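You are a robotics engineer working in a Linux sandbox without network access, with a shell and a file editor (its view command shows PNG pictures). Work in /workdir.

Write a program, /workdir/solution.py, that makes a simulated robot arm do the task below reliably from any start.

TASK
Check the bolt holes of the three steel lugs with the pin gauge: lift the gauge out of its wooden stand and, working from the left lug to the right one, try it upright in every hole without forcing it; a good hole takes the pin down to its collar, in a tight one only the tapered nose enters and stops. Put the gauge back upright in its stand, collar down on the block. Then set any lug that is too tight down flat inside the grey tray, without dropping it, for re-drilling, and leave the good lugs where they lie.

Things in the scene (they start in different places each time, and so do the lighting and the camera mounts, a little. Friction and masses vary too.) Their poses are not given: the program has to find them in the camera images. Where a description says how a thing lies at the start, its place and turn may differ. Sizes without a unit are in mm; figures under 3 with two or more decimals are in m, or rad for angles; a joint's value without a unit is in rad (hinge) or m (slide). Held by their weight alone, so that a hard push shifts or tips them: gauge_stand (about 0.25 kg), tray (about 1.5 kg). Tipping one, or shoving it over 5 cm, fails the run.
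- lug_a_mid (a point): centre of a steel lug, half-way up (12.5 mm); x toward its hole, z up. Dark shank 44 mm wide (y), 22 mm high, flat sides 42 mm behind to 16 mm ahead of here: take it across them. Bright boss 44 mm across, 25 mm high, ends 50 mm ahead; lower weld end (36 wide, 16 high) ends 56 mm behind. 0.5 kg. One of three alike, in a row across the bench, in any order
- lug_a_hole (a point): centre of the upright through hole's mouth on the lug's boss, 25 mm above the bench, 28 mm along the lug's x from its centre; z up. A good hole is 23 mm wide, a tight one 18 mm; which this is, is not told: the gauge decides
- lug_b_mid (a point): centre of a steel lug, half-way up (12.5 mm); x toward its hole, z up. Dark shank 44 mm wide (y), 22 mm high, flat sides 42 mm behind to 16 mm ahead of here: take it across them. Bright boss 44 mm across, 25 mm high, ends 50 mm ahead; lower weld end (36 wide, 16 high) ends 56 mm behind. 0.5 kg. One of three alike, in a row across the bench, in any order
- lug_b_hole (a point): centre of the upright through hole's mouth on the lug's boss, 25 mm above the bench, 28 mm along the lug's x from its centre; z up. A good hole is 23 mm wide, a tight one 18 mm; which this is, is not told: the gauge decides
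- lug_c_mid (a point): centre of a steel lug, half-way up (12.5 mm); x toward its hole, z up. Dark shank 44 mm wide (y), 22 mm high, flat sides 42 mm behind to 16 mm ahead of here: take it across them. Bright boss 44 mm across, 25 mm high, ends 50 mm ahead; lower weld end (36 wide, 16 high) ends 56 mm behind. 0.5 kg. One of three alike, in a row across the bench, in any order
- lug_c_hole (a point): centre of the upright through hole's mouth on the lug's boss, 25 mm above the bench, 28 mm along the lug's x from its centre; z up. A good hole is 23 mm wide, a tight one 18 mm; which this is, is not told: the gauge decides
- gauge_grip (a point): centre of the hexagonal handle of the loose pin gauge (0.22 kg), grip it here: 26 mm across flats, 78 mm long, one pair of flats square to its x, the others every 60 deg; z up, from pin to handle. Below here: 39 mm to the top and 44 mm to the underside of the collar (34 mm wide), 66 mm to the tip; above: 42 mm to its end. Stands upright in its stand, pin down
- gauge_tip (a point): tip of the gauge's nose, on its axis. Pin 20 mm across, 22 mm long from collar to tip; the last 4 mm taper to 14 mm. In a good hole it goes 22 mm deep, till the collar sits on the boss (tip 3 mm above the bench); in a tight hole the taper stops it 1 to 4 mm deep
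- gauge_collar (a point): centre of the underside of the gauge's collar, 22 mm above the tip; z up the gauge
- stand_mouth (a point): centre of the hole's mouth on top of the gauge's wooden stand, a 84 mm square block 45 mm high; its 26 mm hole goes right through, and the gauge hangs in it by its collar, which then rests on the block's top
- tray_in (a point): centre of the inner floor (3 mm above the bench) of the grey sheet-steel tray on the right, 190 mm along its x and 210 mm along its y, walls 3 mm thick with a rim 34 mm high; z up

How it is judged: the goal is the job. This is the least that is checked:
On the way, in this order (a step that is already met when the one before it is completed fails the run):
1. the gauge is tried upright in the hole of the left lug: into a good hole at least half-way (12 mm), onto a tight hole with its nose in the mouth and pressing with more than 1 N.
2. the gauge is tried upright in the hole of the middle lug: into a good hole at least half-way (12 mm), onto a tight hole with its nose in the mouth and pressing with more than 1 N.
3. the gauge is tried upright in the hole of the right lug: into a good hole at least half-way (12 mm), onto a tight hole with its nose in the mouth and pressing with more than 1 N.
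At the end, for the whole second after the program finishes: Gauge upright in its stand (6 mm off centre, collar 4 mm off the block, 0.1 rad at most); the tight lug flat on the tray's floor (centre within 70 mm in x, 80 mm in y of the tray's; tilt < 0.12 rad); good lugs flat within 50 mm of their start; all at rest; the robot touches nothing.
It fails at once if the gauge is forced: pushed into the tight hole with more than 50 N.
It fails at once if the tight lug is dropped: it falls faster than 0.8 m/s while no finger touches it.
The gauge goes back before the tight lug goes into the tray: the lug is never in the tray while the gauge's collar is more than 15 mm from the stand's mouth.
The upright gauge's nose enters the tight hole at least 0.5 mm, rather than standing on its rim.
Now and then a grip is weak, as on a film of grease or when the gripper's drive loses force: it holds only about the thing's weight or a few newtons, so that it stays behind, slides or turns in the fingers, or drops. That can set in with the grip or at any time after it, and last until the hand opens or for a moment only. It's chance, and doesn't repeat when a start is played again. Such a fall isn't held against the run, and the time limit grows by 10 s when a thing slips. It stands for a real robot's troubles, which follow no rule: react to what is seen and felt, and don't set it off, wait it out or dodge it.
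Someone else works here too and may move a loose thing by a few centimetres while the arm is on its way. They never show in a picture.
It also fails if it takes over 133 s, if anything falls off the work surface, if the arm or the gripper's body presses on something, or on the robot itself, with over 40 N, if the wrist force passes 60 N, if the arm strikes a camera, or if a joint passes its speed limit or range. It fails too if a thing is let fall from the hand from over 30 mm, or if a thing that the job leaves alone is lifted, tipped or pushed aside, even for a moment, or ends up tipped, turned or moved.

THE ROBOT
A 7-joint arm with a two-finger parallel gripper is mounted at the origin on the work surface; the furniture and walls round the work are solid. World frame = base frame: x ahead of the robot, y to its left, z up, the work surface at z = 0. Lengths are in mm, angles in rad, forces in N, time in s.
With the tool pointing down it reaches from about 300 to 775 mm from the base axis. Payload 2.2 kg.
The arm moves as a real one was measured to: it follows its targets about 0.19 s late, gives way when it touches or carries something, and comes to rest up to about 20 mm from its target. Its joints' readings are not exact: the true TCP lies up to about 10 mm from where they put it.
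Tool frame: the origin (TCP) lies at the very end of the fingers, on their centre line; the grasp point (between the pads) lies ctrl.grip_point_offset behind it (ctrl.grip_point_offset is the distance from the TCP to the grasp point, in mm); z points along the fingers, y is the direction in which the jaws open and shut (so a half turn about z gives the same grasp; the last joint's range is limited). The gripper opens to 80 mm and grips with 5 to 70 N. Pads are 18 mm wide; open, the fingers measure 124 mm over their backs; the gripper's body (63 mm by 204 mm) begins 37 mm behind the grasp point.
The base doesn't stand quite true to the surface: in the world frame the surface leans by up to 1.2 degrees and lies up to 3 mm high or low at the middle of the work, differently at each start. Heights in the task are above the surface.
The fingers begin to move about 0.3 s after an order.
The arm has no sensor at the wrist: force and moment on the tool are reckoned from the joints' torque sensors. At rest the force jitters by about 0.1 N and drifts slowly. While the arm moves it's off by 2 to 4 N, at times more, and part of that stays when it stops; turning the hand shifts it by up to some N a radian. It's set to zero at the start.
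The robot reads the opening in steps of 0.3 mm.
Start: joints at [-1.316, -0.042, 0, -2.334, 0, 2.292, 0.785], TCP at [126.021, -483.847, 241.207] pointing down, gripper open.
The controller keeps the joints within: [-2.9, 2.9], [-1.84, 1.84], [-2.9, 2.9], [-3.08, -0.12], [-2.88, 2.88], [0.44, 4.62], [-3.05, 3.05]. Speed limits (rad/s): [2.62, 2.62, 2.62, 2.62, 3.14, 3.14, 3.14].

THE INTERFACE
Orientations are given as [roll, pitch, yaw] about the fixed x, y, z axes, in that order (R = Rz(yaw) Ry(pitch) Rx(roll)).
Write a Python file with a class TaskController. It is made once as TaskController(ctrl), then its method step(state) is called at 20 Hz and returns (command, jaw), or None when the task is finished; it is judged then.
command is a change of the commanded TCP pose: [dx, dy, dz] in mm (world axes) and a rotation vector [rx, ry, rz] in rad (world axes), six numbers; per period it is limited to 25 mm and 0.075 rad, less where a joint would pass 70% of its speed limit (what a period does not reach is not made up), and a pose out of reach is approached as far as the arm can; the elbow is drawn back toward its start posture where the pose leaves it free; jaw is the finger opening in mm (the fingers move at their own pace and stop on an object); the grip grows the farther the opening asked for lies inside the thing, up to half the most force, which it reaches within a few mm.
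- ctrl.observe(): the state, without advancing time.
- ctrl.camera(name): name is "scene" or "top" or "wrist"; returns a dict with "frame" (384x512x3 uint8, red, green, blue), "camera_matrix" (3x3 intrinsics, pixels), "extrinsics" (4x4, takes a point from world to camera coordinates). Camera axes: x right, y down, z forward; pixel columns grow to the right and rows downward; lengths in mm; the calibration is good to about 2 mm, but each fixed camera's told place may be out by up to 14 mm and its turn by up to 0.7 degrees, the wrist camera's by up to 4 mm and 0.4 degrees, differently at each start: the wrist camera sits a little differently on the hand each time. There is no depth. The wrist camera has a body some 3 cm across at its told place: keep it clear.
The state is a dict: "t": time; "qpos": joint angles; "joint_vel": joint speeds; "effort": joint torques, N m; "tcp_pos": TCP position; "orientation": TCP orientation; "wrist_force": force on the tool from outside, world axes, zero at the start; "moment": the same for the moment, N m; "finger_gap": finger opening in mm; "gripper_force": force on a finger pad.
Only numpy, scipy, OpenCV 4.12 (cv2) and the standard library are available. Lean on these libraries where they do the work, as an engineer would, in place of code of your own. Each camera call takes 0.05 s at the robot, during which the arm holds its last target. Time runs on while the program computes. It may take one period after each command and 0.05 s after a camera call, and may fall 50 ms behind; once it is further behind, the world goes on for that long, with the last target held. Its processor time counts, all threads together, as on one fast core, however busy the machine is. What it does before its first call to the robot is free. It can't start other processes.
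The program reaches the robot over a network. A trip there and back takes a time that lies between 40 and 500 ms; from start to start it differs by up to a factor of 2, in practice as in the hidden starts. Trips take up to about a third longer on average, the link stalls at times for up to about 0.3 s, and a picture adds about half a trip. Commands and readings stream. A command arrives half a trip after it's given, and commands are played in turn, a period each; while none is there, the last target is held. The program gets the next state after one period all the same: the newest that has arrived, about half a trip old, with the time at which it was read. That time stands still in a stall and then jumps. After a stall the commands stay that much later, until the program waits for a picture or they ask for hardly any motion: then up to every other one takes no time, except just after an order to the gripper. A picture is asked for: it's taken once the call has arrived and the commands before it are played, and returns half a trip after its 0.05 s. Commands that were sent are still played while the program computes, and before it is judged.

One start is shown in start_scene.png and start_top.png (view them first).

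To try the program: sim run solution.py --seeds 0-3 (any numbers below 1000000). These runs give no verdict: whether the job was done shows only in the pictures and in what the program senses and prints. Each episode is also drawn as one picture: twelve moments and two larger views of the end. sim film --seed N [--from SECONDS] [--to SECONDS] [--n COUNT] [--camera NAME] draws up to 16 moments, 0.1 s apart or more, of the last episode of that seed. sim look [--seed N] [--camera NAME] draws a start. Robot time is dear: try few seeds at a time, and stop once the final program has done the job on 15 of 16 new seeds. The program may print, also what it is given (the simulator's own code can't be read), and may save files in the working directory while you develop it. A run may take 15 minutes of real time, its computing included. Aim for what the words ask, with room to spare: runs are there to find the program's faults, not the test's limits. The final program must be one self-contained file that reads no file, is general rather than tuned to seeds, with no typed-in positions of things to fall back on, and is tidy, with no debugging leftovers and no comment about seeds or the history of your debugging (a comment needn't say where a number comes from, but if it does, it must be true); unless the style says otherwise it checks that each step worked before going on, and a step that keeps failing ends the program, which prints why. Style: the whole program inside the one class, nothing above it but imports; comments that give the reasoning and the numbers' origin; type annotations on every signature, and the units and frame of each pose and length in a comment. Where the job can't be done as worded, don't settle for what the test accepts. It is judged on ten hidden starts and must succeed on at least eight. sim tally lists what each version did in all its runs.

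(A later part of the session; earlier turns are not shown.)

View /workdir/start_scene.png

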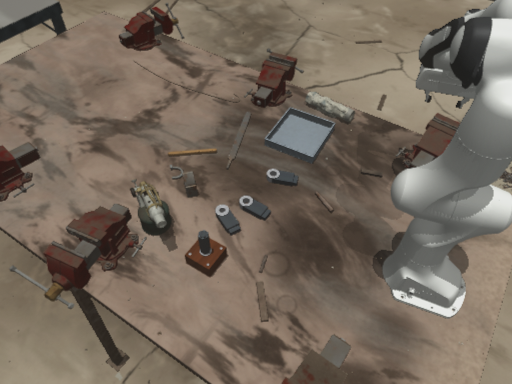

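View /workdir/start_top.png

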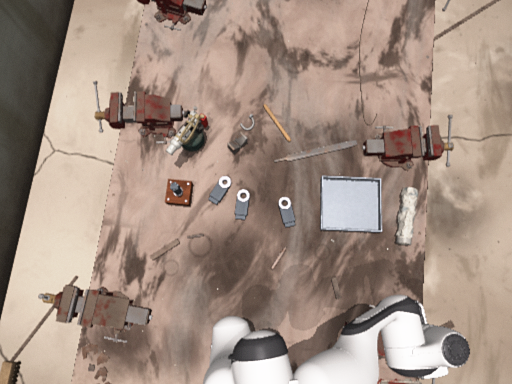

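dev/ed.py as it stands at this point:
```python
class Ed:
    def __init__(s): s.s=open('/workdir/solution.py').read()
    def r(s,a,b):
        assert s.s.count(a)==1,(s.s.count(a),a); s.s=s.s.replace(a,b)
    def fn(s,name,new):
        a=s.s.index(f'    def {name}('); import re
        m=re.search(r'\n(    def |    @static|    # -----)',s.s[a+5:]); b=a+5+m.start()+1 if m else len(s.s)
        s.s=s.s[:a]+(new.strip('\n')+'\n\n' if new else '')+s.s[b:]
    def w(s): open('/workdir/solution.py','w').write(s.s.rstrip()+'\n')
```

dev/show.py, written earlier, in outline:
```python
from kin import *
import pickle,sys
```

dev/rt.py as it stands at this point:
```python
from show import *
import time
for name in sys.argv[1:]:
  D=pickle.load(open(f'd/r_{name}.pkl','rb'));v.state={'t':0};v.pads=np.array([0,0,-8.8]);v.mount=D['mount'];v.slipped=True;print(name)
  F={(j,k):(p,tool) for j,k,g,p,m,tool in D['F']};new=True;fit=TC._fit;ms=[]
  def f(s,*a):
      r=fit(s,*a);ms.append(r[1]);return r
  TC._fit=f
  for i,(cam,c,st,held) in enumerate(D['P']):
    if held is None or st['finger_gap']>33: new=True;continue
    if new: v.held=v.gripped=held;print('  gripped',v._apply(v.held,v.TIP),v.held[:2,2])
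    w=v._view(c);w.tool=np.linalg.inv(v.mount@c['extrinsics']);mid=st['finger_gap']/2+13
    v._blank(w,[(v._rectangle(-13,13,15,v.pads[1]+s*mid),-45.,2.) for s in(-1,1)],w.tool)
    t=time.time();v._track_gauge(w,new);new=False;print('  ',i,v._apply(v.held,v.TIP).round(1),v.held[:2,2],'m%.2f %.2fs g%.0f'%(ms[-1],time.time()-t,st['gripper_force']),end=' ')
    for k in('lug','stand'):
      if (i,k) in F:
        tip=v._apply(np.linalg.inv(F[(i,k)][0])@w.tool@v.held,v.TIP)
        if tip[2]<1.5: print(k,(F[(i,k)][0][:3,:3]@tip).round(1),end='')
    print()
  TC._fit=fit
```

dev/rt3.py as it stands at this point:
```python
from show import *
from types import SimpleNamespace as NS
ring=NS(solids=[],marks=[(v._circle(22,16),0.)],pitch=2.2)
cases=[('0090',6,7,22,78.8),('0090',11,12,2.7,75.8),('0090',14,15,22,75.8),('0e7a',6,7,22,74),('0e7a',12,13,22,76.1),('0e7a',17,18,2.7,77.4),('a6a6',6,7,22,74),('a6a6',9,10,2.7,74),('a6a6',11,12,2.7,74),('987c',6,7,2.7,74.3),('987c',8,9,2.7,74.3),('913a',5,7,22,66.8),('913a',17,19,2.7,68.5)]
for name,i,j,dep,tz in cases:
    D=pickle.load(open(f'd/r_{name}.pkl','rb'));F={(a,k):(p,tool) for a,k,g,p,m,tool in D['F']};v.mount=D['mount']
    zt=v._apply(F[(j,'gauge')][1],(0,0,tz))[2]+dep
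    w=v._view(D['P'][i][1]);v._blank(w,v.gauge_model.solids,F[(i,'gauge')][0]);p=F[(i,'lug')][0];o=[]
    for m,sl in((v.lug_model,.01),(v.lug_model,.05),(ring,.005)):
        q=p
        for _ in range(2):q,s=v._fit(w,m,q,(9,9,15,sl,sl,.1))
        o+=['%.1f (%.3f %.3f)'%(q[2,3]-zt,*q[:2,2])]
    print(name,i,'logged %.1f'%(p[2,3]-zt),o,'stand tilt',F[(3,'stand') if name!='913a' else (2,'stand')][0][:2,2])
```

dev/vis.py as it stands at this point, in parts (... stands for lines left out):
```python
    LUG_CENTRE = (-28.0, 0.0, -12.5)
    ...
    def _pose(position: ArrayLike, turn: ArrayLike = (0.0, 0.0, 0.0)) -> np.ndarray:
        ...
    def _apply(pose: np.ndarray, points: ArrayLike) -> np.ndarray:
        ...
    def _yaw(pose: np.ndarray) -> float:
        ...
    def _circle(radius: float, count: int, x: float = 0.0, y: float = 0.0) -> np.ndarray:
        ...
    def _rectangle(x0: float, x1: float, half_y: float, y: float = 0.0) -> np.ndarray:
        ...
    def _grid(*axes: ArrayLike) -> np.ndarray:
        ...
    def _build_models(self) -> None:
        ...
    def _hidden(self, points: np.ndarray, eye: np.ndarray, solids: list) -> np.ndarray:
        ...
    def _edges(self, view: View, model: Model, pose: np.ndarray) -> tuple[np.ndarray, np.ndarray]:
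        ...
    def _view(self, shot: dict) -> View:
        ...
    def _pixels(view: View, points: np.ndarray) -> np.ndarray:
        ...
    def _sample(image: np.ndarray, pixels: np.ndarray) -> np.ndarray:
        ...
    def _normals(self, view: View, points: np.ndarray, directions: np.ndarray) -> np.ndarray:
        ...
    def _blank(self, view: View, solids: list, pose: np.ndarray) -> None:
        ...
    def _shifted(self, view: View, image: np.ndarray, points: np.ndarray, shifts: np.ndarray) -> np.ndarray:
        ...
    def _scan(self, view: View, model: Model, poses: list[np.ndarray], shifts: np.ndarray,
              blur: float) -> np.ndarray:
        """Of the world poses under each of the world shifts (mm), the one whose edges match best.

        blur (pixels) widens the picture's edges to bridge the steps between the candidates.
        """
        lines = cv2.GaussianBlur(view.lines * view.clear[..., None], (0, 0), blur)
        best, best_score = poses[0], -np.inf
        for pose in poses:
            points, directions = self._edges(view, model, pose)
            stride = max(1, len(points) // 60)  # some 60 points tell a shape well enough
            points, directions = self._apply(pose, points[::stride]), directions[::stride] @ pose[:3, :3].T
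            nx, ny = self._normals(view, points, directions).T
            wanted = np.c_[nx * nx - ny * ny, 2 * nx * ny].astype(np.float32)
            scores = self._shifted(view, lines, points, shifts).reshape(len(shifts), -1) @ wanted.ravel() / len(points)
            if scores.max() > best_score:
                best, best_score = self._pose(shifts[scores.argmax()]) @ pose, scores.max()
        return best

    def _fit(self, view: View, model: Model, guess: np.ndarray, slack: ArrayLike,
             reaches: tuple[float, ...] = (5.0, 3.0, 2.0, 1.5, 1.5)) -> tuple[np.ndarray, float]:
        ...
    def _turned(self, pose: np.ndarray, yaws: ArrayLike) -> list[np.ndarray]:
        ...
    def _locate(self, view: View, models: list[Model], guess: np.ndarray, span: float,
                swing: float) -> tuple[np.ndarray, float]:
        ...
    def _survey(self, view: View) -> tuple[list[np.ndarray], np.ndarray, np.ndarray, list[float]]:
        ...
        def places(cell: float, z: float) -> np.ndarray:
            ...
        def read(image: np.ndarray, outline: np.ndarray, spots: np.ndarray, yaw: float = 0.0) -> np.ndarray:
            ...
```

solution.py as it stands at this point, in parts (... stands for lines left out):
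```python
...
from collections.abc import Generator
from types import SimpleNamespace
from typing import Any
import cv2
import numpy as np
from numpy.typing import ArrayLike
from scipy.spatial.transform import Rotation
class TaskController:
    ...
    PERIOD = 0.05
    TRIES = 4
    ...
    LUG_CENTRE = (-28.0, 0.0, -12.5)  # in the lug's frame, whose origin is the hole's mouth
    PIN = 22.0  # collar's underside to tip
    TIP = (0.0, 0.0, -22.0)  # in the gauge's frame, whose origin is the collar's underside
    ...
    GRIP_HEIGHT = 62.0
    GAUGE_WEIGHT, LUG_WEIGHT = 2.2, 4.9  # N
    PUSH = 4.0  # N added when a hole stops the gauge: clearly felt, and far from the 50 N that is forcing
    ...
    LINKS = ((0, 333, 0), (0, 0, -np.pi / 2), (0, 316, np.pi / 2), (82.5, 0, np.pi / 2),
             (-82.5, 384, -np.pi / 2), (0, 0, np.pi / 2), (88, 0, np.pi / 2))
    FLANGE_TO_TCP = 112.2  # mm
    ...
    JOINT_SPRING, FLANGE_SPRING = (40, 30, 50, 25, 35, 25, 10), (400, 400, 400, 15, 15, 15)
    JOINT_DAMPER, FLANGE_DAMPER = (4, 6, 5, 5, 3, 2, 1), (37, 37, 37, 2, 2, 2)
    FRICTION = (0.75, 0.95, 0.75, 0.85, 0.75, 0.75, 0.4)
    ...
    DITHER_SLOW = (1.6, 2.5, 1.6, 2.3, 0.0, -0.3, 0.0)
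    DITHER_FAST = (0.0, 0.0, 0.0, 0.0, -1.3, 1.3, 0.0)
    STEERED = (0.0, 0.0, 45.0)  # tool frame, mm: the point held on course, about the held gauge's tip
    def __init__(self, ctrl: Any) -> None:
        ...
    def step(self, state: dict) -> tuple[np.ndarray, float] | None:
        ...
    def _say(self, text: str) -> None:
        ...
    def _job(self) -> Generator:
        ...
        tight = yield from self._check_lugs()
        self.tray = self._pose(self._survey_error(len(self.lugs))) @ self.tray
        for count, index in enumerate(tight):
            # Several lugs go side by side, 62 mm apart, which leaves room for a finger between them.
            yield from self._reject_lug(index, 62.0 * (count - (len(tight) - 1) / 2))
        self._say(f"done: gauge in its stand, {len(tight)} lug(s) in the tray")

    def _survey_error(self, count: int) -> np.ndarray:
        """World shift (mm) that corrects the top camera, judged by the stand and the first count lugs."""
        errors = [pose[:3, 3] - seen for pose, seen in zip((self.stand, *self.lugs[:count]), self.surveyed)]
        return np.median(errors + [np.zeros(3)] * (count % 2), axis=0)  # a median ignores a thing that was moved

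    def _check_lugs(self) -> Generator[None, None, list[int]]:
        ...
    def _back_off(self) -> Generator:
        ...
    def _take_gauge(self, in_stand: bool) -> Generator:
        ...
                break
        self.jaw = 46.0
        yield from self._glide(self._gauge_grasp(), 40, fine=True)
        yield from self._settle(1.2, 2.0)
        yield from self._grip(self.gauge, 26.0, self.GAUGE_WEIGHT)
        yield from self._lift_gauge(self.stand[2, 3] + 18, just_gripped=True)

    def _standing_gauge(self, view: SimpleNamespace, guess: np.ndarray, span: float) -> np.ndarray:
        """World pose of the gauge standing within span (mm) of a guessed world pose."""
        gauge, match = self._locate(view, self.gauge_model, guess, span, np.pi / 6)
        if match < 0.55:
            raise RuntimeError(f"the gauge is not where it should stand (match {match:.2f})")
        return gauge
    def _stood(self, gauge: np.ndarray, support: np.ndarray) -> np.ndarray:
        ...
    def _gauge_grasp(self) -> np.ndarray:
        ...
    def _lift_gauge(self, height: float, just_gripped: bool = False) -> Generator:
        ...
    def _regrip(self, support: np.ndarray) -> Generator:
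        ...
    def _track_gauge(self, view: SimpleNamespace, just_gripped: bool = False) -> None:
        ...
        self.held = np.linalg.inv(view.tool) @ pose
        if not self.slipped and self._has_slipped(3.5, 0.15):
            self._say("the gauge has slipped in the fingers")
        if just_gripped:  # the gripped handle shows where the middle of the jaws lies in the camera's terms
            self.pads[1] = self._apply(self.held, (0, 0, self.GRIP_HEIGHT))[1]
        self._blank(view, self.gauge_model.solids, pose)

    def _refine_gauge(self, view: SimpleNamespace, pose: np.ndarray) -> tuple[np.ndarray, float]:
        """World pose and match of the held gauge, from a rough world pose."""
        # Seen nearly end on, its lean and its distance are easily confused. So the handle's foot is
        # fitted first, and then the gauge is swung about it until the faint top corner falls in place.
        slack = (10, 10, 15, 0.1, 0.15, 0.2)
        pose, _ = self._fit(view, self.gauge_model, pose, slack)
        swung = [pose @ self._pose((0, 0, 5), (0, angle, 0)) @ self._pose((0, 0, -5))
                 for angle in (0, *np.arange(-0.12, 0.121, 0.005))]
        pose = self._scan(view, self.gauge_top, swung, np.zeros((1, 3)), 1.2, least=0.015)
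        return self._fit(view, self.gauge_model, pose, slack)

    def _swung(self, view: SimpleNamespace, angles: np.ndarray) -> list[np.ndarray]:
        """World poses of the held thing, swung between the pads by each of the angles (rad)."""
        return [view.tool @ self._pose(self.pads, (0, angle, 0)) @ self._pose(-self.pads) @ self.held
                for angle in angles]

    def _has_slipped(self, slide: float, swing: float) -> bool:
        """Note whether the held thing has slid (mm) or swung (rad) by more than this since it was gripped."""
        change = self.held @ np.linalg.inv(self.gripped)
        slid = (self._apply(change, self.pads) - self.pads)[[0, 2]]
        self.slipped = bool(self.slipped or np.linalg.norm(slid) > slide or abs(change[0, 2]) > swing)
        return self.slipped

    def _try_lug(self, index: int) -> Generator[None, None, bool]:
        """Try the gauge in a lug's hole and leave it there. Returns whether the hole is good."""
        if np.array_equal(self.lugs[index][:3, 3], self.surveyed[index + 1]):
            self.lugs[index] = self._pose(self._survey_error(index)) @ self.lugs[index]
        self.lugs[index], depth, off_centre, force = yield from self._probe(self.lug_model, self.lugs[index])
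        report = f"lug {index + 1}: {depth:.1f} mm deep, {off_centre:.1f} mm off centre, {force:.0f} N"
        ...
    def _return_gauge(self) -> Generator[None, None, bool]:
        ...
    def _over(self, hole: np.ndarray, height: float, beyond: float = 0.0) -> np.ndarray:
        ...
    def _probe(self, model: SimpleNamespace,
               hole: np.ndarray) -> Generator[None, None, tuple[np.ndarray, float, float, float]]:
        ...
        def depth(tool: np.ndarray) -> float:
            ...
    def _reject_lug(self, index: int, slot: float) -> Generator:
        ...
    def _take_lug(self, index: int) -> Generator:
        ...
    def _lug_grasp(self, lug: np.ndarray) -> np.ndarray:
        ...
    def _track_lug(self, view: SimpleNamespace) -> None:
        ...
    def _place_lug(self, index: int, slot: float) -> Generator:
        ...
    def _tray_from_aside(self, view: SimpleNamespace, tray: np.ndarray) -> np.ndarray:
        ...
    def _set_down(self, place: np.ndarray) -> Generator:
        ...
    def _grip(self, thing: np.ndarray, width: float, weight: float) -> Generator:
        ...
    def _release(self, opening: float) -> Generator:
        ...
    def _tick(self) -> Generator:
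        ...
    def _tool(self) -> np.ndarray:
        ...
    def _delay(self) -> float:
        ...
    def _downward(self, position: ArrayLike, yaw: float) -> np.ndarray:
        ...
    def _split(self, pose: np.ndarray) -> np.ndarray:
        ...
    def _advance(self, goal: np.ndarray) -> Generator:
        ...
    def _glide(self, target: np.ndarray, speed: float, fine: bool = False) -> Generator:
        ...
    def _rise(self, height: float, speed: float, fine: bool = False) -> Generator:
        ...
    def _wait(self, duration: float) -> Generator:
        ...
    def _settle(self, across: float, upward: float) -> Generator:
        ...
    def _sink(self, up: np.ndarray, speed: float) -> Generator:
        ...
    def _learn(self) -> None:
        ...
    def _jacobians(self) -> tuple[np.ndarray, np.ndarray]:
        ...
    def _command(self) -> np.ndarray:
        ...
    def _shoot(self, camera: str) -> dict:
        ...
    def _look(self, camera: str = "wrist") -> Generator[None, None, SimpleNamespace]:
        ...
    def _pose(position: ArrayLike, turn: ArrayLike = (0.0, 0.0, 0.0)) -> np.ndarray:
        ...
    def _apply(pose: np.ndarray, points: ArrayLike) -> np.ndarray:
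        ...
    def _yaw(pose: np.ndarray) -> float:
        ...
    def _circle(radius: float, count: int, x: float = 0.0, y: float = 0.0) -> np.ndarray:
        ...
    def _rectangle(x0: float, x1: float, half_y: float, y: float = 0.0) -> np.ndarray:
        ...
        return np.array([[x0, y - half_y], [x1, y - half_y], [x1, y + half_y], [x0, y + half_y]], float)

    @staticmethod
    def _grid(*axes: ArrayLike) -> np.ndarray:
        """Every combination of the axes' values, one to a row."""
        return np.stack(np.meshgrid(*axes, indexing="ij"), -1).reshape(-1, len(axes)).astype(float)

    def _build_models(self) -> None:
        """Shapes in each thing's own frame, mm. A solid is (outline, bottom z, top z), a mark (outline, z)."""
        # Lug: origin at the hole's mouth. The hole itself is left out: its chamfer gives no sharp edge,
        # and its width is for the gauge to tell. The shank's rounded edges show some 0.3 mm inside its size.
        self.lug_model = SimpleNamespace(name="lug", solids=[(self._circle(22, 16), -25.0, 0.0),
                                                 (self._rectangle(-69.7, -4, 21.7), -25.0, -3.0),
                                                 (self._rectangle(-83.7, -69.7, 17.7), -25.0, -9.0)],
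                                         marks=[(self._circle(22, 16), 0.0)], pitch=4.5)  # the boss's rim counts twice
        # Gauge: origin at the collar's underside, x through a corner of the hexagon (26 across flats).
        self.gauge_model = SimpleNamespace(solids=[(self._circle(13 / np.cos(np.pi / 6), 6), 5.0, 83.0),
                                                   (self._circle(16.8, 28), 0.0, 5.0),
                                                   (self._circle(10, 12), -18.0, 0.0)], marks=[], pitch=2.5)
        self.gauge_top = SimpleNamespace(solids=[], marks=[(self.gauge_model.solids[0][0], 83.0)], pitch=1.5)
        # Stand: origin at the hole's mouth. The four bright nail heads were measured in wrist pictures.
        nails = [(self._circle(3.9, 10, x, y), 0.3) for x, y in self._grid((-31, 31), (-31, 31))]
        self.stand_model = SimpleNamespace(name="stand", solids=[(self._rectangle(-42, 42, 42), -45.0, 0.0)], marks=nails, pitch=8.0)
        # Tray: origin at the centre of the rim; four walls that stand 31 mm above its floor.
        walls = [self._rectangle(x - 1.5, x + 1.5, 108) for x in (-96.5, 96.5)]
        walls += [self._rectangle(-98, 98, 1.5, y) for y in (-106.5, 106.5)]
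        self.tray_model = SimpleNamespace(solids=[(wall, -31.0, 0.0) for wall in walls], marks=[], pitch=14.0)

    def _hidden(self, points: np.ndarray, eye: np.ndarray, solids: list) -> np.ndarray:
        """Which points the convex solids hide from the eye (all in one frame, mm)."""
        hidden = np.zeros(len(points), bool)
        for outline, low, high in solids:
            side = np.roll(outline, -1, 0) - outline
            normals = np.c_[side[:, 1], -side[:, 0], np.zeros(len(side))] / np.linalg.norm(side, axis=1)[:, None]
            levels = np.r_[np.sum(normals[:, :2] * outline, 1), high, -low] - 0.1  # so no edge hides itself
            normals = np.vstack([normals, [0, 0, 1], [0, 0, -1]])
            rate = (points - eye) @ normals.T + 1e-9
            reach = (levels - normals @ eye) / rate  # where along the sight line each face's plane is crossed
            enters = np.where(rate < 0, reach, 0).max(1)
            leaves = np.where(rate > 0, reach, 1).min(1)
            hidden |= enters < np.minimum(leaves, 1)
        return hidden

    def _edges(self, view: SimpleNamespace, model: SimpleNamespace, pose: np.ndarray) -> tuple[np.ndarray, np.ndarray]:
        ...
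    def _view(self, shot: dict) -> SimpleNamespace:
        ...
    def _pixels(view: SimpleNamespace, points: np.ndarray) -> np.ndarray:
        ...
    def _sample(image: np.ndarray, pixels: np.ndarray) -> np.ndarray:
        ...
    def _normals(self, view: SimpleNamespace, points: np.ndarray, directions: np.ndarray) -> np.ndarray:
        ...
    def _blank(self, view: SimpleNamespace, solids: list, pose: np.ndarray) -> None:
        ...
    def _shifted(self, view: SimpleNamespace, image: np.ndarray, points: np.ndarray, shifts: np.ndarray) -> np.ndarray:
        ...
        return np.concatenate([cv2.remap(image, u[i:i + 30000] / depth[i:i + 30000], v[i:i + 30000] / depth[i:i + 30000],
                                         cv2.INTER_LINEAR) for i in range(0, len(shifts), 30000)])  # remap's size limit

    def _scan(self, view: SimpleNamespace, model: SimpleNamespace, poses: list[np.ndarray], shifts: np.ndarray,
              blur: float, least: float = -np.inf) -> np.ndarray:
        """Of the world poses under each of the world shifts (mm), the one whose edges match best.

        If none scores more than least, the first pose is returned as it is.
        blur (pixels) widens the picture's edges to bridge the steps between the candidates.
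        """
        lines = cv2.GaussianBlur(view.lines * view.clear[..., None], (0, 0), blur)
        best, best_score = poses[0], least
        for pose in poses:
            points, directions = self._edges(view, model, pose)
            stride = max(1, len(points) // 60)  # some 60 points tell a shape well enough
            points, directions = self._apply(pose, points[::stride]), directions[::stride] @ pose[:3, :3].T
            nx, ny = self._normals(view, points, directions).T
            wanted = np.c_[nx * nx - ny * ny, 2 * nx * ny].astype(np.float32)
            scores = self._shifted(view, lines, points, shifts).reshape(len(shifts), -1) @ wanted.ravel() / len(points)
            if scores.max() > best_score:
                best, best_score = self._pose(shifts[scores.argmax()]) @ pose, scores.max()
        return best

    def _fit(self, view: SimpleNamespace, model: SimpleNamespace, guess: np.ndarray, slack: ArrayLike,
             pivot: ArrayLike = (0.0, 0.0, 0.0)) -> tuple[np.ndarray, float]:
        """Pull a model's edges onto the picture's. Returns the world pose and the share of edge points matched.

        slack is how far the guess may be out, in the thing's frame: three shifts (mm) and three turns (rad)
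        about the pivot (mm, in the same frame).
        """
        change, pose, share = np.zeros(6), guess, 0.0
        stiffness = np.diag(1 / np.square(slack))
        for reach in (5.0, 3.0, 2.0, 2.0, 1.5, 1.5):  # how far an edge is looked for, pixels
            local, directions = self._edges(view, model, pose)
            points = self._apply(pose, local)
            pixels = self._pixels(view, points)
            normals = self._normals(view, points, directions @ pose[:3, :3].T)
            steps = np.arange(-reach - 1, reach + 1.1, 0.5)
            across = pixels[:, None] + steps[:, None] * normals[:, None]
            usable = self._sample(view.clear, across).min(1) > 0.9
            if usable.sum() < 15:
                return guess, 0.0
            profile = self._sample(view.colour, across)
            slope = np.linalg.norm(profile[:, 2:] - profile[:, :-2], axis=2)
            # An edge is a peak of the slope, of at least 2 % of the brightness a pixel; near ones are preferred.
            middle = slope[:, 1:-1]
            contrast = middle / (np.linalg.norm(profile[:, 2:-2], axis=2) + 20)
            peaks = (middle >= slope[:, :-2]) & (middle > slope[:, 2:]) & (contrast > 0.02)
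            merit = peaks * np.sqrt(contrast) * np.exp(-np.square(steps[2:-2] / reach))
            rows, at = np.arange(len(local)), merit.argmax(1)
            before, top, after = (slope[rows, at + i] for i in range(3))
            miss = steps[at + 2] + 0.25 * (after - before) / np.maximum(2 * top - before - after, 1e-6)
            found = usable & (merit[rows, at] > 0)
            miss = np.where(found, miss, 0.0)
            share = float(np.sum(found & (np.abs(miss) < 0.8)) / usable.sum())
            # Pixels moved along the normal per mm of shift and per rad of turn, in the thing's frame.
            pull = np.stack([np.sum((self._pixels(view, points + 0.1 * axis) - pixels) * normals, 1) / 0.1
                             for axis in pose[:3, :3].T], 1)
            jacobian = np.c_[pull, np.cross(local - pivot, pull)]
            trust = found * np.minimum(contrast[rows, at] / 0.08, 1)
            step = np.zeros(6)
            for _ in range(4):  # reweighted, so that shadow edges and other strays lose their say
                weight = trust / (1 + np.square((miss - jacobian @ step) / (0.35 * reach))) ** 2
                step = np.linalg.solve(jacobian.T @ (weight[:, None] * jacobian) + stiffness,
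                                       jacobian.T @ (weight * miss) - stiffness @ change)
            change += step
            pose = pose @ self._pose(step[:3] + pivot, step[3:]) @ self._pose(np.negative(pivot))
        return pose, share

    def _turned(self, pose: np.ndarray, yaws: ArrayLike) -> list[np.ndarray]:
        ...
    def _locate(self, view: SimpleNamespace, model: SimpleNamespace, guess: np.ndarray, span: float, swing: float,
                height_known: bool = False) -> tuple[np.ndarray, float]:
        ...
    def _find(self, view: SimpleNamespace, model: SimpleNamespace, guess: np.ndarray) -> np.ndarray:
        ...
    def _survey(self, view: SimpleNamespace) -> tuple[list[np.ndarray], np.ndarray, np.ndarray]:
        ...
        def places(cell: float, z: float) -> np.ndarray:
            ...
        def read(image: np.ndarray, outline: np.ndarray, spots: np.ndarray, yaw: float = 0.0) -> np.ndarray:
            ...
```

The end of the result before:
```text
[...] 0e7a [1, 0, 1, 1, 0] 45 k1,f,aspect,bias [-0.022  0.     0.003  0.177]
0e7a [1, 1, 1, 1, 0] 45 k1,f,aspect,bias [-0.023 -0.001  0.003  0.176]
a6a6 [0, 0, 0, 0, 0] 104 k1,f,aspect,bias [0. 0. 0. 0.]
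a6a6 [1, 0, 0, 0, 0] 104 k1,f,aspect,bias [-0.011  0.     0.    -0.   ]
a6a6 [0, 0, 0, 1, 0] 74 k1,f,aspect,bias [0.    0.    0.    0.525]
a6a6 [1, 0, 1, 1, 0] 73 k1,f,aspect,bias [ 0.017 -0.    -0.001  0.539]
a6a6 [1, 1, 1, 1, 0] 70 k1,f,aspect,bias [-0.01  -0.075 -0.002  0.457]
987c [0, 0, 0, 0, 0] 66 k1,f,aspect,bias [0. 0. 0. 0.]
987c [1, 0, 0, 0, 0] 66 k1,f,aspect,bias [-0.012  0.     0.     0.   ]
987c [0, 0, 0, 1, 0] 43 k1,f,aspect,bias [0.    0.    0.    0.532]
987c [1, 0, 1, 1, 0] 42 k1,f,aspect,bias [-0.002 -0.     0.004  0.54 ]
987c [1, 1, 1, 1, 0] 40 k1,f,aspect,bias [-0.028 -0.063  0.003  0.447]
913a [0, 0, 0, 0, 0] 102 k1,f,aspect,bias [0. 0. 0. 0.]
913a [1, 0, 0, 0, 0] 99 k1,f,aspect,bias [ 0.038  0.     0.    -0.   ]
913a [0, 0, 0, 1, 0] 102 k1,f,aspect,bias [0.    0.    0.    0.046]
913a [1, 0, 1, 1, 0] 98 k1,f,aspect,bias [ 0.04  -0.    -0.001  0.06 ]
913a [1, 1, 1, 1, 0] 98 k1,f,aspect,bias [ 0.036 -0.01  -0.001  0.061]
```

```bash
cd /workdir/dev; python3 - <<'E'
from ed import Ed
e=Ed()
e.r("""        change, pose, share = np.zeros(6), guess, 0.0
        stiffness = np.diag(1 / np.square(slack))
""","""        change, pose, share = np.zeros(7), guess, 0.0
        # The seventh unknown is how far (pixels) all edges seem to lie to their bright side, as bevelled ones do.
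        stiffness = np.diag(1 / np.square([*slack, model.bevel]))
""")
e.r("""            miss = np.where(found, miss, 0.0)
""","""            brighter = np.sign(profile[rows, at + 4].sum(1) - profile[rows, at].sum(1))
            miss = np.where(found, miss - change[6] * brighter, 0.0)
""")
e.r("np.cross(local - pivot, pull)]","np.cross(local - pivot, pull), brighter]")
e.r("step = np.zeros(6)\n            for _","step = np.zeros(7)\n            for _")
e.r("self._pose(step[:3] + pivot, step[3:])","self._pose(step[:3] + pivot, step[3:6])")
a=e.s.index("    def _build_models");b=e.s.index("    def _hidden")
e.s=e.s[:a]+'''    def _build_models(self) -> None:
        """Shapes in each thing's own frame, mm. A solid is (outline, bottom z, top z), a mark (outline, z)."""

        def model(name: str, solids: list, marks: list, pitch: float, bevel: float = 0.01) -> SimpleNamespace:
            """pitch is the spacing (mm) of the points on its edges, bevel their uncertainty (pixels)."""
            return SimpleNamespace(name=name, solids=solids, marks=marks, pitch=pitch, bevel=bevel)

        # Lug: origin at the hole's mouth. The boss's rim is drawn twice, to count double. The hole is
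        # left out: its chamfer gives no sharp edge, and its width is for the gauge to tell. The
        # shank's edges are rounded, so they are drawn 0.3 mm inside its size.
        boss = self._circle(22, 16)
        self.lug_model = model("lug", [(boss, -25.0, 0.0), (self._rectangle(-69.7, -4, 21.7), -25.0, -3.0),
                                       (self._rectangle(-83.7, -69.7, 17.7), -25.0, -9.0)], [(boss, 0.0)], 4.5, 1.0)
        # Gauge: origin at the collar's underside, x through a corner of the hexagon (26 across flats).
        # The collar shows as a polygon, of 16.8 mm mean radius.
        hexagon = self._circle(13 / np.cos(np.pi / 6), 6)
        self.gauge_model = model("gauge", [(hexagon, 5.0, 83.0), (self._circle(16.8, 28), 0.0, 5.0),
                                           (self._circle(10, 12), -18.0, 0.0)], [], 2.5)
        self.gauge_top = model("gauge's top", [], [(hexagon, 83.0)], 1.5)
        # Stand: origin at the hole's mouth. The four bright nail heads were measured in wrist pictures.
        nails = [(self._circle(3.9, 10, x, y), 0.3) for x, y in self._grid((-31, 31), (-31, 31))]
        self.stand_model = model("stand", [(self._rectangle(-42, 42, 42), -45.0, 0.0)], nails, 8.0)
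        # Tray: origin at the centre of the rim; four walls that stand 31 mm above its floor.
        walls = [self._rectangle(x - 1.5, x + 1.5, 108) for x in (-96.5, 96.5)]
        walls += [self._rectangle(-98, 98, 1.5, y) for y in (-106.5, 106.5)]
        self.tray_model = model("tray", [(wall, -31.0, 0.0) for wall in walls], [], 14.0)

'''+e.s[b:]
e.w()
s=open('rt3.py').read()
s=s.replace("for m,sl in((v.lug_model,.01),(v.lug_model,.05),(ring,.005)):","for m,sl in((v.lug_model,.01),(v.lug_model,.03),(m2,.01),(m3,.01)):").replace("cases=","import copy;m2=copy.copy(v.lug_model);m2.marks=m2.marks*3;m3=copy.copy(m2);m3.bevel=.01\ncases=").replace("p=F[(i,'lug')][0];","p=F[(i,'lug')][0];p=v._pose(p[:3,3],(0,0,v._yaw(p)));")
open('rt3.py','w').write(s)
E
OMP_NUM_THREADS=1 python3 rt3.py
```

```text
0090 6 logged -0.7 ['-0.6 (-0.008 0.001)', '-0.0 (-0.026 0.003)', '-0.6 (-0.009 0.001)', '-1.2 (0.009 -0.001)'] stand tilt [-0.009 -0.007]
0090 11 logged -0.0 ['0.3 (-0.005 0.001)', '0.5 (-0.014 0.004)', '0.3 (-0.006 0.001)', '-1.8 (-0.012 0.002)'] stand tilt [-0.009 -0.007]
0090 14 logged -0.5 ['-0.1 (-0.002 0.002)', '0.7 (-0.038 0.004)', '-0.1 (-0.000 0.004)', '-0.6 (0.004 0.002)'] stand tilt [-0.009 -0.007]
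0e7a 6 logged -0.9 ['-0.8 (-0.006 -0.001)', '-0.1 (-0.054 -0.010)', '-0.6 (-0.009 -0.001)', '-0.6 (-0.009 -0.001)'] stand tilt [-0.009  0.001]
0e7a 12 logged -0.4 ['-0.5 (-0.004 -0.001)', '0.1 (-0.047 -0.009)', '-0.4 (-0.007 -0.002)', '-0.4 (-0.008 -0.003)'] stand tilt [-0.009  0.001]
0e7a 17 logged -0.5 ['-1.7 (-0.008 0.002)', '-0.2 (-0.041 0.007)', '-1.5 (-0.011 0.003)', '-0.2 (-0.011 0.004)'] stand tilt [-0.009  0.001]
a6a6 6 logged 0.4 ['-1.2 (-0.002 0.002)', '-1.0 (-0.007 0.009)', '-1.1 (-0.003 0.002)', '-1.5 (0.018 -0.002)'] stand tilt [-0.002 -0.001]
a6a6 9 logged 0.5 ['0.1 (-0.008 0.001)', '0.8 (-0.030 0.003)', '0.1 (-0.007 0.004)', '-0.8 (0.016 0.008)'] stand tilt [-0.002 -0.001]
a6a6 11 logged -0.5 ['-0.1 (-0.007 0.003)', '0.2 (-0.015 0.011)', '-0.1 (-0.007 0.004)', '-0.9 (0.009 -0.004)'] stand tilt [-0.002 -0.001]
987c 6 logged 3.0 ['0.4 (-0.007 -0.007)', '0.3 (-0.017 -0.021)', '0.3 (-0.007 -0.008)', '0.7 (0.013 -0.011)'] stand tilt [-0.011 -0.004]
987c 8 logged 3.1 ['0.3 (-0.002 -0.003)', '0.3 (-0.011 -0.013)', '0.2 (-0.000 -0.003)', '0.5 (0.012 -0.010)'] stand tilt [-0.011 -0.004]
913a 5 logged -1.7 ['-1.9 (-0.004 0.013)', '-1.2 (-0.018 0.021)', '-1.9 (-0.005 0.015)', '-1.8 (-0.003 0.013)'] stand tilt [0.002 0.   ]
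913a 17 logged 0.9 ['0.8 (-0.003 0.003)', '0.7 (-0.010 0.013)', '0.8 (-0.004 0.006)', '0.9 (-0.001 -0.000)'] stand tilt [0.002 0.   ]
```

```bash
cd /workdir/dev; python3 - <<'E'
from ed import Ed
e=Ed()
e.r("""        across = np.arange(-5, 5.1) if just_gripped else [0]  # closing jaws centre it
        for swings, aside in ((np.arange(-0.06, 0.061, 0.02), [0]), (np.arange(-0.6, 0.61, 0.04), np.arange(-9, 10, 1.5))):
            shifts = self._grid(aside, across, np.arange(-32, 18, 1.5)) @ guess[:3, :3].T
            pose, match = self._refine_gauge(view, self._scan(view, self.gauge_model, self._swung(view, swings), shifts, 1.8))
            if match > 0.7:  # else search as widely as a weak grip would let it slide and swing
                break
""","""        across = np.arange(-5, 5.1) if just_gripped else [0]  # closing jaws centre it
        pose, match, slides = guess, 0.0, np.arange(-33, 18, 1.5)
        # First where it was, then slid along the handle, then as far as a weak grip would let it swing.
        for swings, aside, along, enough in (([0], [0], [0], 0.8), (np.arange(-0.06, 0.061, 0.02), [0], slides, 0.7),
                                             (np.arange(-0.6, 0.61, 0.04), np.arange(-9, 10, 1.5), slides, 0.0)):
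            shifts = self._grid(aside, across, along) @ guess[:3, :3].T
            rough = self._scan(view, self.gauge_model, self._swung(view, swings), shifts, 1.8)
            pose, match = max((pose, match), self._refine_gauge(view, rough), key=lambda fit: fit[1])
            if match > enough:
                break
""")
e.r("angles: np.ndarray) -> list","angles: ArrayLike) -> list")
e.w()
E
cat > dbg.py <<'E'
from show import *
D=pickle.load(open('d/r_0e7a.pkl','rb'));v.mount=D['mount'];out=[];v.pads=np.array([0,.5,-8.8])
for i in(15,16,23):
    cam,c,st,held=D['P'][i];w=v._view(c);w.tool=np.linalg.inv(v.mount@c['extrinsics']);mid=st['finger_gap']/2+13
    v._blank(w,[(v._rectangle(-13,13,15,v.pads[1]+s*mid),-45.,2.) for s in(-1,1)],w.tool)
    p,m=v._refine_gauge(w,w.tool@v._pose((-1,.3,55.4),(np.pi,0,0)));print(m,np.linalg.inv(w.tool)@p)
    im=cv2.resize(np.clip((c['frame'][...,::-1].astype(float)-45)*5,0,255).astype(np.uint8)//(2-w.clear[...,None].astype(np.uint8)),None,fx=4,fy=4,interpolation=cv2.INTER_CUBIC);draw(im,w,v.gauge_model,p,4,(0,0,255));out.append(im[760:,600:1240])
cv2.imwrite('../m.png',np.hstack(out))
E
python3 dbg.py; OMP_NUM_THREADS=1 python3 rt.py 0e7a
```

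View /workdir/m.png

```text
0.7431192660550459 [[ 1.     0.015 -0.016 -1.402]
 [ 0.015 -1.     0.002  0.357]
 [-0.016 -0.002 -1.    55.35 ]
 [ 0.     0.     0.     1.   ]]
0.8037383177570093 [[ 1.     0.025  0.008 -1.688]
 [ 0.025 -1.    -0.003  0.38 ]
 [ 0.008  0.003 -1.    55.531]
 [ 0.     0.     0.     1.   ]]
0.8037383177570093 [[ 0.999  0.014  0.03  -2.034]
 [ 0.014 -1.     0.003  0.316]
 [ 0.03  -0.003 -1.    55.954]
 [ 0.     0.     0.     1.   ]]
0e7a
  gripped [ 0.19   0.175 74.208] [ 0.004 -0.002]
   5 [-0.9  0.8 73.8] [ 0.003 -0.003] m0.86 0.12s g35 
   6 [-1.   0.9 74. ] [ 0.002 -0.006] m0.91 0.12s g35 
   7 [-1.2  0.8 73.9] [ 0.005 -0.004] m0.34 0.26s g35 lug [  0.7  -0.  -20.9]
   8 [-0.9  0.9 73.9] [ 0.002 -0.005] m0.92 0.12s g35 
   9 [-0.9  0.9 73.8] [ 0.003 -0.005] m0.36 0.26s g35 lug [  0.2  -0.2 -21.1]
  gripped [-0.175  0.894 74.571] [-0.    -0.001]
   11 [-1.8  0.5 76.2] [ 0.009 -0.001] m0.87 0.12s g35 
   12 [-1.8  0.6 76.2] [ 0.01  -0.001] m0.84 0.12s g35 
   13 [-1.9  0.5 76. ] [0.013 0.001] m0.83 0.12s g35 lug [  0.6  -0.4 -21.4]
  gripped [ 0.29   0.306 74.5  ] [-0. -0.]
   15 [-1.   0.3 77.3] [-0.017  0.002] m0.76 0.27s g35 
   16 [-1.1  0.5 76.8] [-0.009 -0.004] m0.83 0.12s g35 
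   17 [-2.4  0.3 77.8] [0.022 0.002] m0.84 0.12s g35 
   18 [-1.2  0.2 77.4] [-0.019  0.004] m0.76 0.14s g35 lug [-0.9  0.  -2.2]
   19 [-1.1  0.6 76.9] [-0.009 -0.007] m0.77 0.15s g35 
   20 [-2.5  0.3 77.9] [0.022 0.001] m0.91 0.15s g35 lug [ 0.7  0.  -2.9]
   21 [-1.   0.5 77.1] [-0.013 -0.003] m0.78 0.15s g35 
   22 [-2.2  0.2 77.8] [0.019 0.002] m0.91 0.07s g35 lug [ 0.7 -0.  -2.4]
   23 [-2.4  0.3 77.8] [0.022 0.001] m0.84 0.07s g35 
   24 [-1.   0.3 77.3] [-0.021  0.002] m0.78 0.16s g35 lug [-0.8 -0.  -2.2]
```

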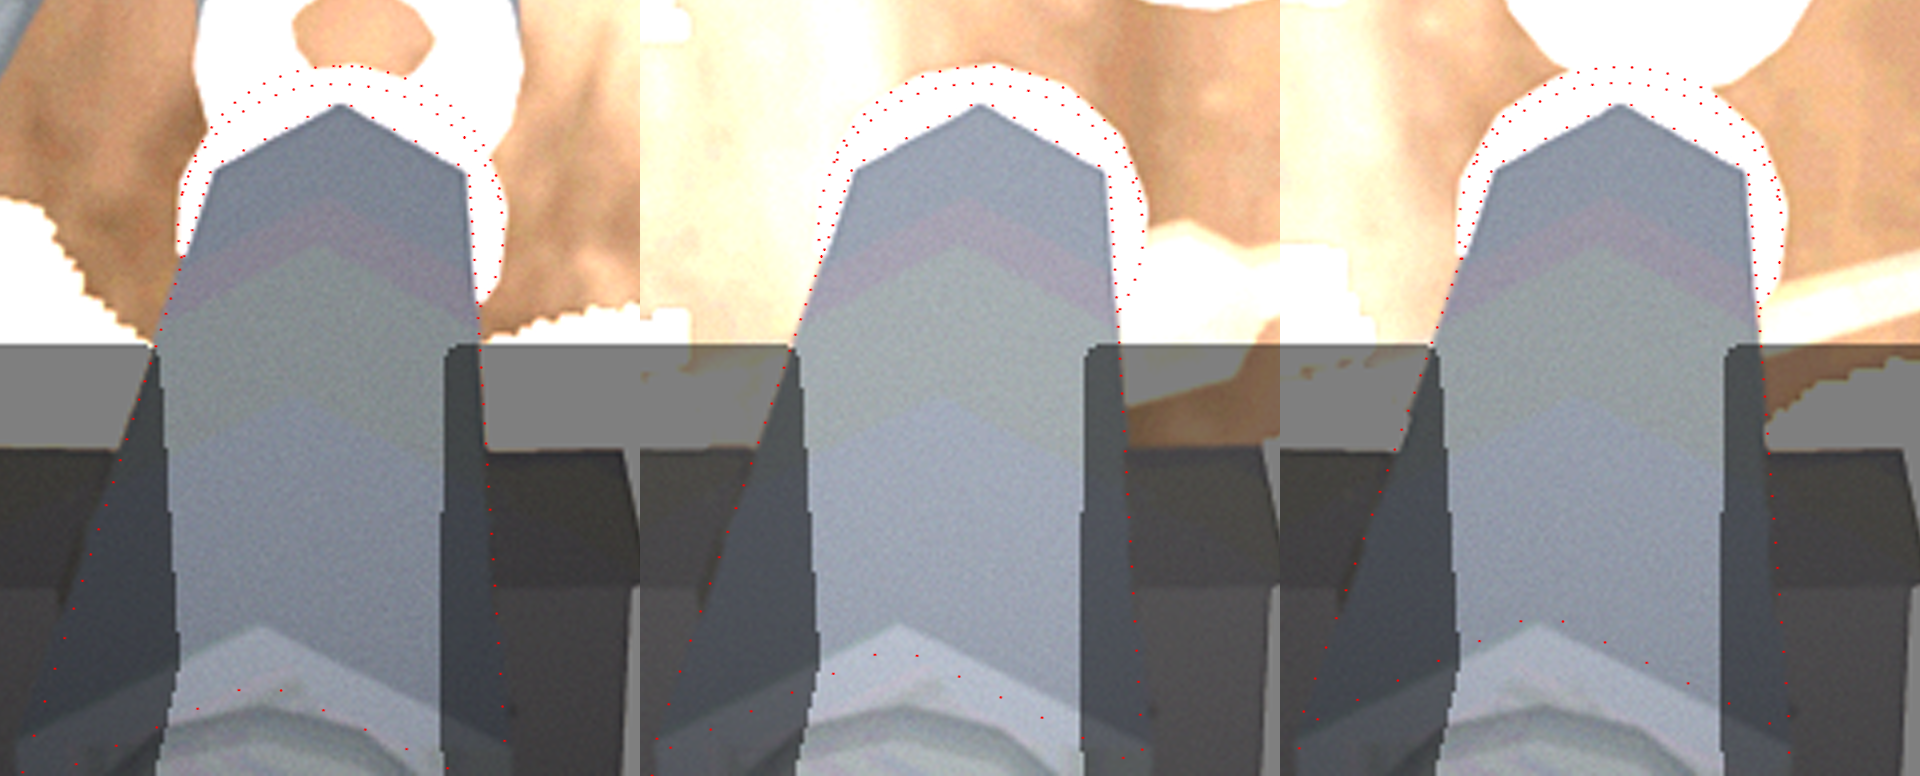

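```bash
cd /workdir/dev; python3 - <<'E'
from ed import Ed
e=Ed()
e.fn('_refine_gauge','''
    def _refine_gauge(self, view: SimpleNamespace, pose: np.ndarray) -> tuple[np.ndarray, float]:
        """World pose and match of the held gauge, from a rough world pose."""
        # Seen nearly end on, its lean and its distance are easily confused. So the handle's foot is
        # fitted first, and then the gauge is swung about it until the faint top corner falls in place.
        foot = np.array([0.0, 0.0, 5.0])
        pose, match = self._fit(view, self.gauge_model, pose, (10, 10, 15, 0.1, 0.15, 0.2), foot)
        hexagon = self.gauge_model.solids[0][0]
        corner = np.c_[np.linspace(hexagon[[0, 0]], hexagon[[1, -1]], 16)[1:9].reshape(-1, 2), np.full(16, 83.0)]
        for _ in range(2):
            swung = [pose @ self._pose(foot, (0, angle, 0)) @ self._pose(-foot) for angle in np.arange(0.12, -0.12, -0.002)]
            pixels = np.array([self._pixels(view, self._apply(candidate, corner)) for candidate in swung])
            below, above = (self._sample(view.logs, pixels + [0, rows]).mean(2) for rows in (1.5, -1.5))
            steps = np.where(pixels[..., 1] < len(view.logs) - 3, below - above, 0.0)
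            steps = np.abs(np.median(steps.reshape(-1, 8, 2), axis=1)).min(1)  # the weaker of its two edges
            # The first step from the foot's side is the corner; later ones belong to the round cap on it.
            # The faintest corner seen was a step of 5 %.
            strong = np.flatnonzero(steps > max(0.025, 0.3 * steps.max()))
            if not len(strong):
                break
            pose = swung[strong[0] + steps[strong[0]:strong[0] + 6].argmax()]
            pose, match = self._fit(view, self.gauge_model, pose, (10, 10, 15, 0.1, 0.003, 0.2), foot)
        return pose, match
''')
e.r("""        self.gauge_top = model("gauge's top", [], [(hexagon, 83.0)], 1.5)
""","")
e.r(""", least: float = -np.inf) -> np.ndarray:""",""") -> np.ndarray:""")
e.r("""        If none scores more than least, the first pose is returned as it is.
""","")
e.r("poses[0], least","poses[0], -np.inf")
e.w()
E
sed -i "s/ms\[-1\]/max(ms[-3:])/" rt.py; OMP_NUM_THREADS=1 python3 rt.py 0e7a 0090 a6a6 987c 913a
```

```text
0e7a
  gripped [ 0.19   0.175 74.208] [ 0.004 -0.002]
   5 [-0.9  0.8 73.9] [ 0.003 -0.003] m0.87 0.14s g35 
   6 [-1.   0.9 74. ] [ 0.002 -0.006] m0.92 0.13s g35 
   7 [-1.2  0.8 73.9] [ 0.005 -0.004] m0.79 0.21s g35 lug [  0.7  -0.  -20.9]
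   8 [-0.9  0.9 74. ] [ 0.001 -0.005] m0.93 0.13s g35 
   9 [-0.9  0.9 73.8] [ 0.003 -0.004] m0.80 0.14s g35 lug [  0.2  -0.2 -21. ]
  gripped [-0.175  0.894 74.571] [-0.    -0.001]
   11 [-1.7  0.5 76.2] [ 0.009 -0.001] m0.86 0.13s g35 
   12 [-1.7  0.6 76.1] [ 0.01  -0.002] m0.84 0.13s g35 
   13 [-1.9  0.5 76. ] [0.013 0.001] m0.85 0.14s g35 lug [  0.6  -0.4 -21.4]
  gripped [ 0.29   0.306 74.5  ] [-0. -0.]
   15 [-2.4  0.3 77.8] [0.022 0.002] m0.88 0.14s g35 
   16 [-2.4  0.3 77.9] [0.022 0.001] m0.88 0.14s g35 
   17 [-2.4  0.3 77.8] [0.022 0.002] m0.85 0.13s g35 
   18 [-2.8  0.2 77.8] [0.026 0.003] m0.92 0.14s g35 lug [ 0.6  0.  -2.6]
   19 [-2.4  0.3 77.8] [0.022 0.002] m0.85 0.14s g35 
   20 [-2.5  0.3 78.1] [0.021 0.001] m0.91 0.14s g35 lug [ 0.7 -0.  -3. ]
   21 [-2.4  0.3 77.8] [0.022 0.001] m0.85 0.14s g35 
   22 [-2.2  0.2 77.8] [0.019 0.003] m0.92 0.14s g35 lug [ 0.7 -0.1 -2.4]
   23 [-2.4  0.3 78.1] [0.02  0.001] m0.83 0.14s g35 
   24 [-2.6  0.3 77.9] [0.023 0.001] m0.94 0.14s g35 lug [ 0.8 -0.  -2.9]
0090
  gripped [ 0.924 -0.331 74.251] [ 0.001 -0.002]
   5 [-0.8  1.1 74.5] [-0.008 -0.008] m0.92 0.31s g35 
   6 [-2.5  1.  78.3] [ 0.017 -0.004] m0.84 0.14s g35 
   7 [-2.5  0.9 78.6] [ 0.014 -0.003] m0.87 0.14s g35 lug [ -0.9  -0.2 -21.2]
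  gripped [-1.045  1.591 75.88 ] [0.001 0.001]
   9 [-0.2  1.2 75.6] [-0.    -0.008] m0.85 0.14s g35 
   10 [-0.2  1.2 76. ] [-0.003 -0.008] m0.91 0.14s g35 
   11 [-0.2  1.2 75.9] [-0.002 -0.008] m0.92 0.14s g35 
   12 [ 0.   1.1 75.7] [-0.004 -0.007] m0.88 0.14s g35 lug [ 0.7  0.  -2.6]
   13 [-0.2  1.2 75.8] [-0.002 -0.007] m0.93 0.14s g35 
   14 [-0.2  1.2 75.8] [-0.001 -0.008] m0.91 0.14s g35 
   15 [-0.2  1.3 75.5] [ 0.001 -0.008] m0.90 0.14s g35 lug [  0.4  -0.  -21.2]
   16 [-0.1  1.2 75.8] [-0.002 -0.007] m0.87 0.14s g35 
   17 [-0.2  1.2 75.8] [-0.001 -0.008] m0.93 0.14s g35 
   18 [-0.3  1.2 75.8] [-0.    -0.009] m0.94 0.12s g35 stand [  1.9   1.1 -22.3]
a6a6
  gripped [ 0.988 -0.383 74.352] [ 0.001 -0.002]
   5 [-0.5  0.7 74.3] [-0.005 -0.007] m0.95 0.21s g35 
   6 [-0.5  0.8 73.9] [-0.002 -0.007] m0.92 0.09s g35 
   7 [-0.6  0.8 73.5] [ 0.003 -0.006] m0.90 0.09s g35 lug [  0.1  -0.  -21.8]
   8 [-0.5  0.8 73.8] [-0.002 -0.007] m0.93 0.09s g35 
   9 [-0.5  0.8 74.1] [-0.003 -0.008] m0.82 0.10s g35 
   10 [-0.1  0.8 73.5] [-0.005 -0.007] m0.91 0.14s g35 lug [ 0.1  0.1 -2.6]
   11 [-0.5  0.8 74.2] [-0.004 -0.008] m0.86 0.11s g35 
   12 [-0.7  0.8 73.6] [ 0.002 -0.006] m0.91 0.13s g35 lug [-0.1  0.  -1.8]
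   13 [-0.5  0.8 74.1] [-0.003 -0.007] m0.86 0.08s g35 
   14 [-0.1  0.8 73.6] [-0.005 -0.006] m0.90 0.15s g35 lug [-0.1  0.1 -1.7]
   15 [-0.5  0.8 74.2] [-0.004 -0.008] m0.86 0.14s g35 
   16 [-0.6  0.8 73.9] [-0.001 -0.007] m0.92 0.14s g35 lug [-0.2  0.  -1.8]
987c
  gripped [ 0.016  0.327 74.2  ] [ 0.002 -0.002]
   5 [-0.1  1.5 74.4] [-0.01  -0.006] m0.88 0.10s g35 
   6 [-0.1  1.4 74.4] [-0.011 -0.005] m0.86 0.08s g35 
   7 [-0.2  1.4 74.1] [-0.007 -0.004] m0.92 0.12s g35 lug [ 0.8 -0.1 -5.3]
   8 [-0.1  1.4 74.3] [-0.01  -0.005] m0.88 0.09s g35 
   9 [ 0.1  1.4 74.4] [-0.015 -0.005] m0.88 0.08s g35 lug [ 0.8 -0.1 -5.8]
   10 [-0.1  1.5 74.2] [-0.009 -0.005] m0.88 0.08s g35 
   11 [-0.2  1.5 74.1] [-0.007 -0.006] m0.89 0.08s g35 lug [ 0.9 -0.1 -5.8]
   12 [-0.1  1.5 74.4] [-0.01  -0.006] m0.88 0.08s g35 
   13 [-0.1  1.6 74.1] [-0.009 -0.006] m0.89 0.08s g35 lug [ 0.9 -0.1 -6.1]
913a
  gripped [-0.097 -0.723 67.966] [ 0.003 -0.001]
   4 [-0.1 -2.5 68.8] [-0.001 -0.001] m0.96 0.04s g32 
   5 [-0.5 -2.7 69.1] [0.009 0.005] m0.96 0.03s g32 
   6 [-0.2 -2.7 69. ] [0.001 0.002] m0.96 0.03s g32 
   7 [ 1.2 -2.9 66.9] [0.012 0.009] m0.90 0.03s g32 lug [  1.2  -0.5 -21.1]
   8 [-2.6 -2.6 67. ] [0.047 0.001] m0.90 0.09s g32 
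   9 [-2.6 -2.5 66.7] [0.049 0.001] m0.86 0.03s g32 
   10 [-2.6 -2.5 66.7] [0.049 0.001] m0.92 0.03s g32 
   11 [ 0.8 -2.9 64.4] [0.043 0.007] m0.92 0.11s g32 lug [  0.2  -0.8 -21.5]
  gripped [ 0.004 -2.061 70.515] [ 0.    -0.004]
   13 [ 1.  -2.6 69. ] [-0.01   0.006] m0.89 0.03s g35 
   14 [ 2.6 -2.2 68.5] [-0.054 -0.004] m0.89 0.03s g35 
   15 [ 2.3 -2.3 68.2] [-0.044 -0.   ] m0.87 0.05s g35 
   16 [ 2.6 -2.2 68.3] [-0.053 -0.004] m0.87 0.04s g35 lug [ 4.9 -2.3 -3.6]
   17 [ 2.6 -2.1 68.7] [-0.057 -0.009] m0.87 0.03s g35 
   18 [ 2.5 -2.1 68.6] [-0.052 -0.006] m0.87 0.04s g35 
   19 [ 2.7 -2.3 68. ] [-0.051  0.001] m0.90 0.03s g35 lug [ 1.1 -0.6 -2.8]
   20 [ 2.5 -2.2 68.4] [-0.051 -0.005] m0.90 0.03s g35 
   21 [ 2.7 -2.2 68.6] [-0.061 -0.006] m0.90 0.03s g35 
   22 [ 2.8 -2.3 68.2] [-0.058 -0.002] m0.87 0.04s g35 
   23 [ 1.3 -2.6 68.7] [-0.017  0.006] m0.89 0.03s g35 stand [  3.5  -0.8 -22.6]
```

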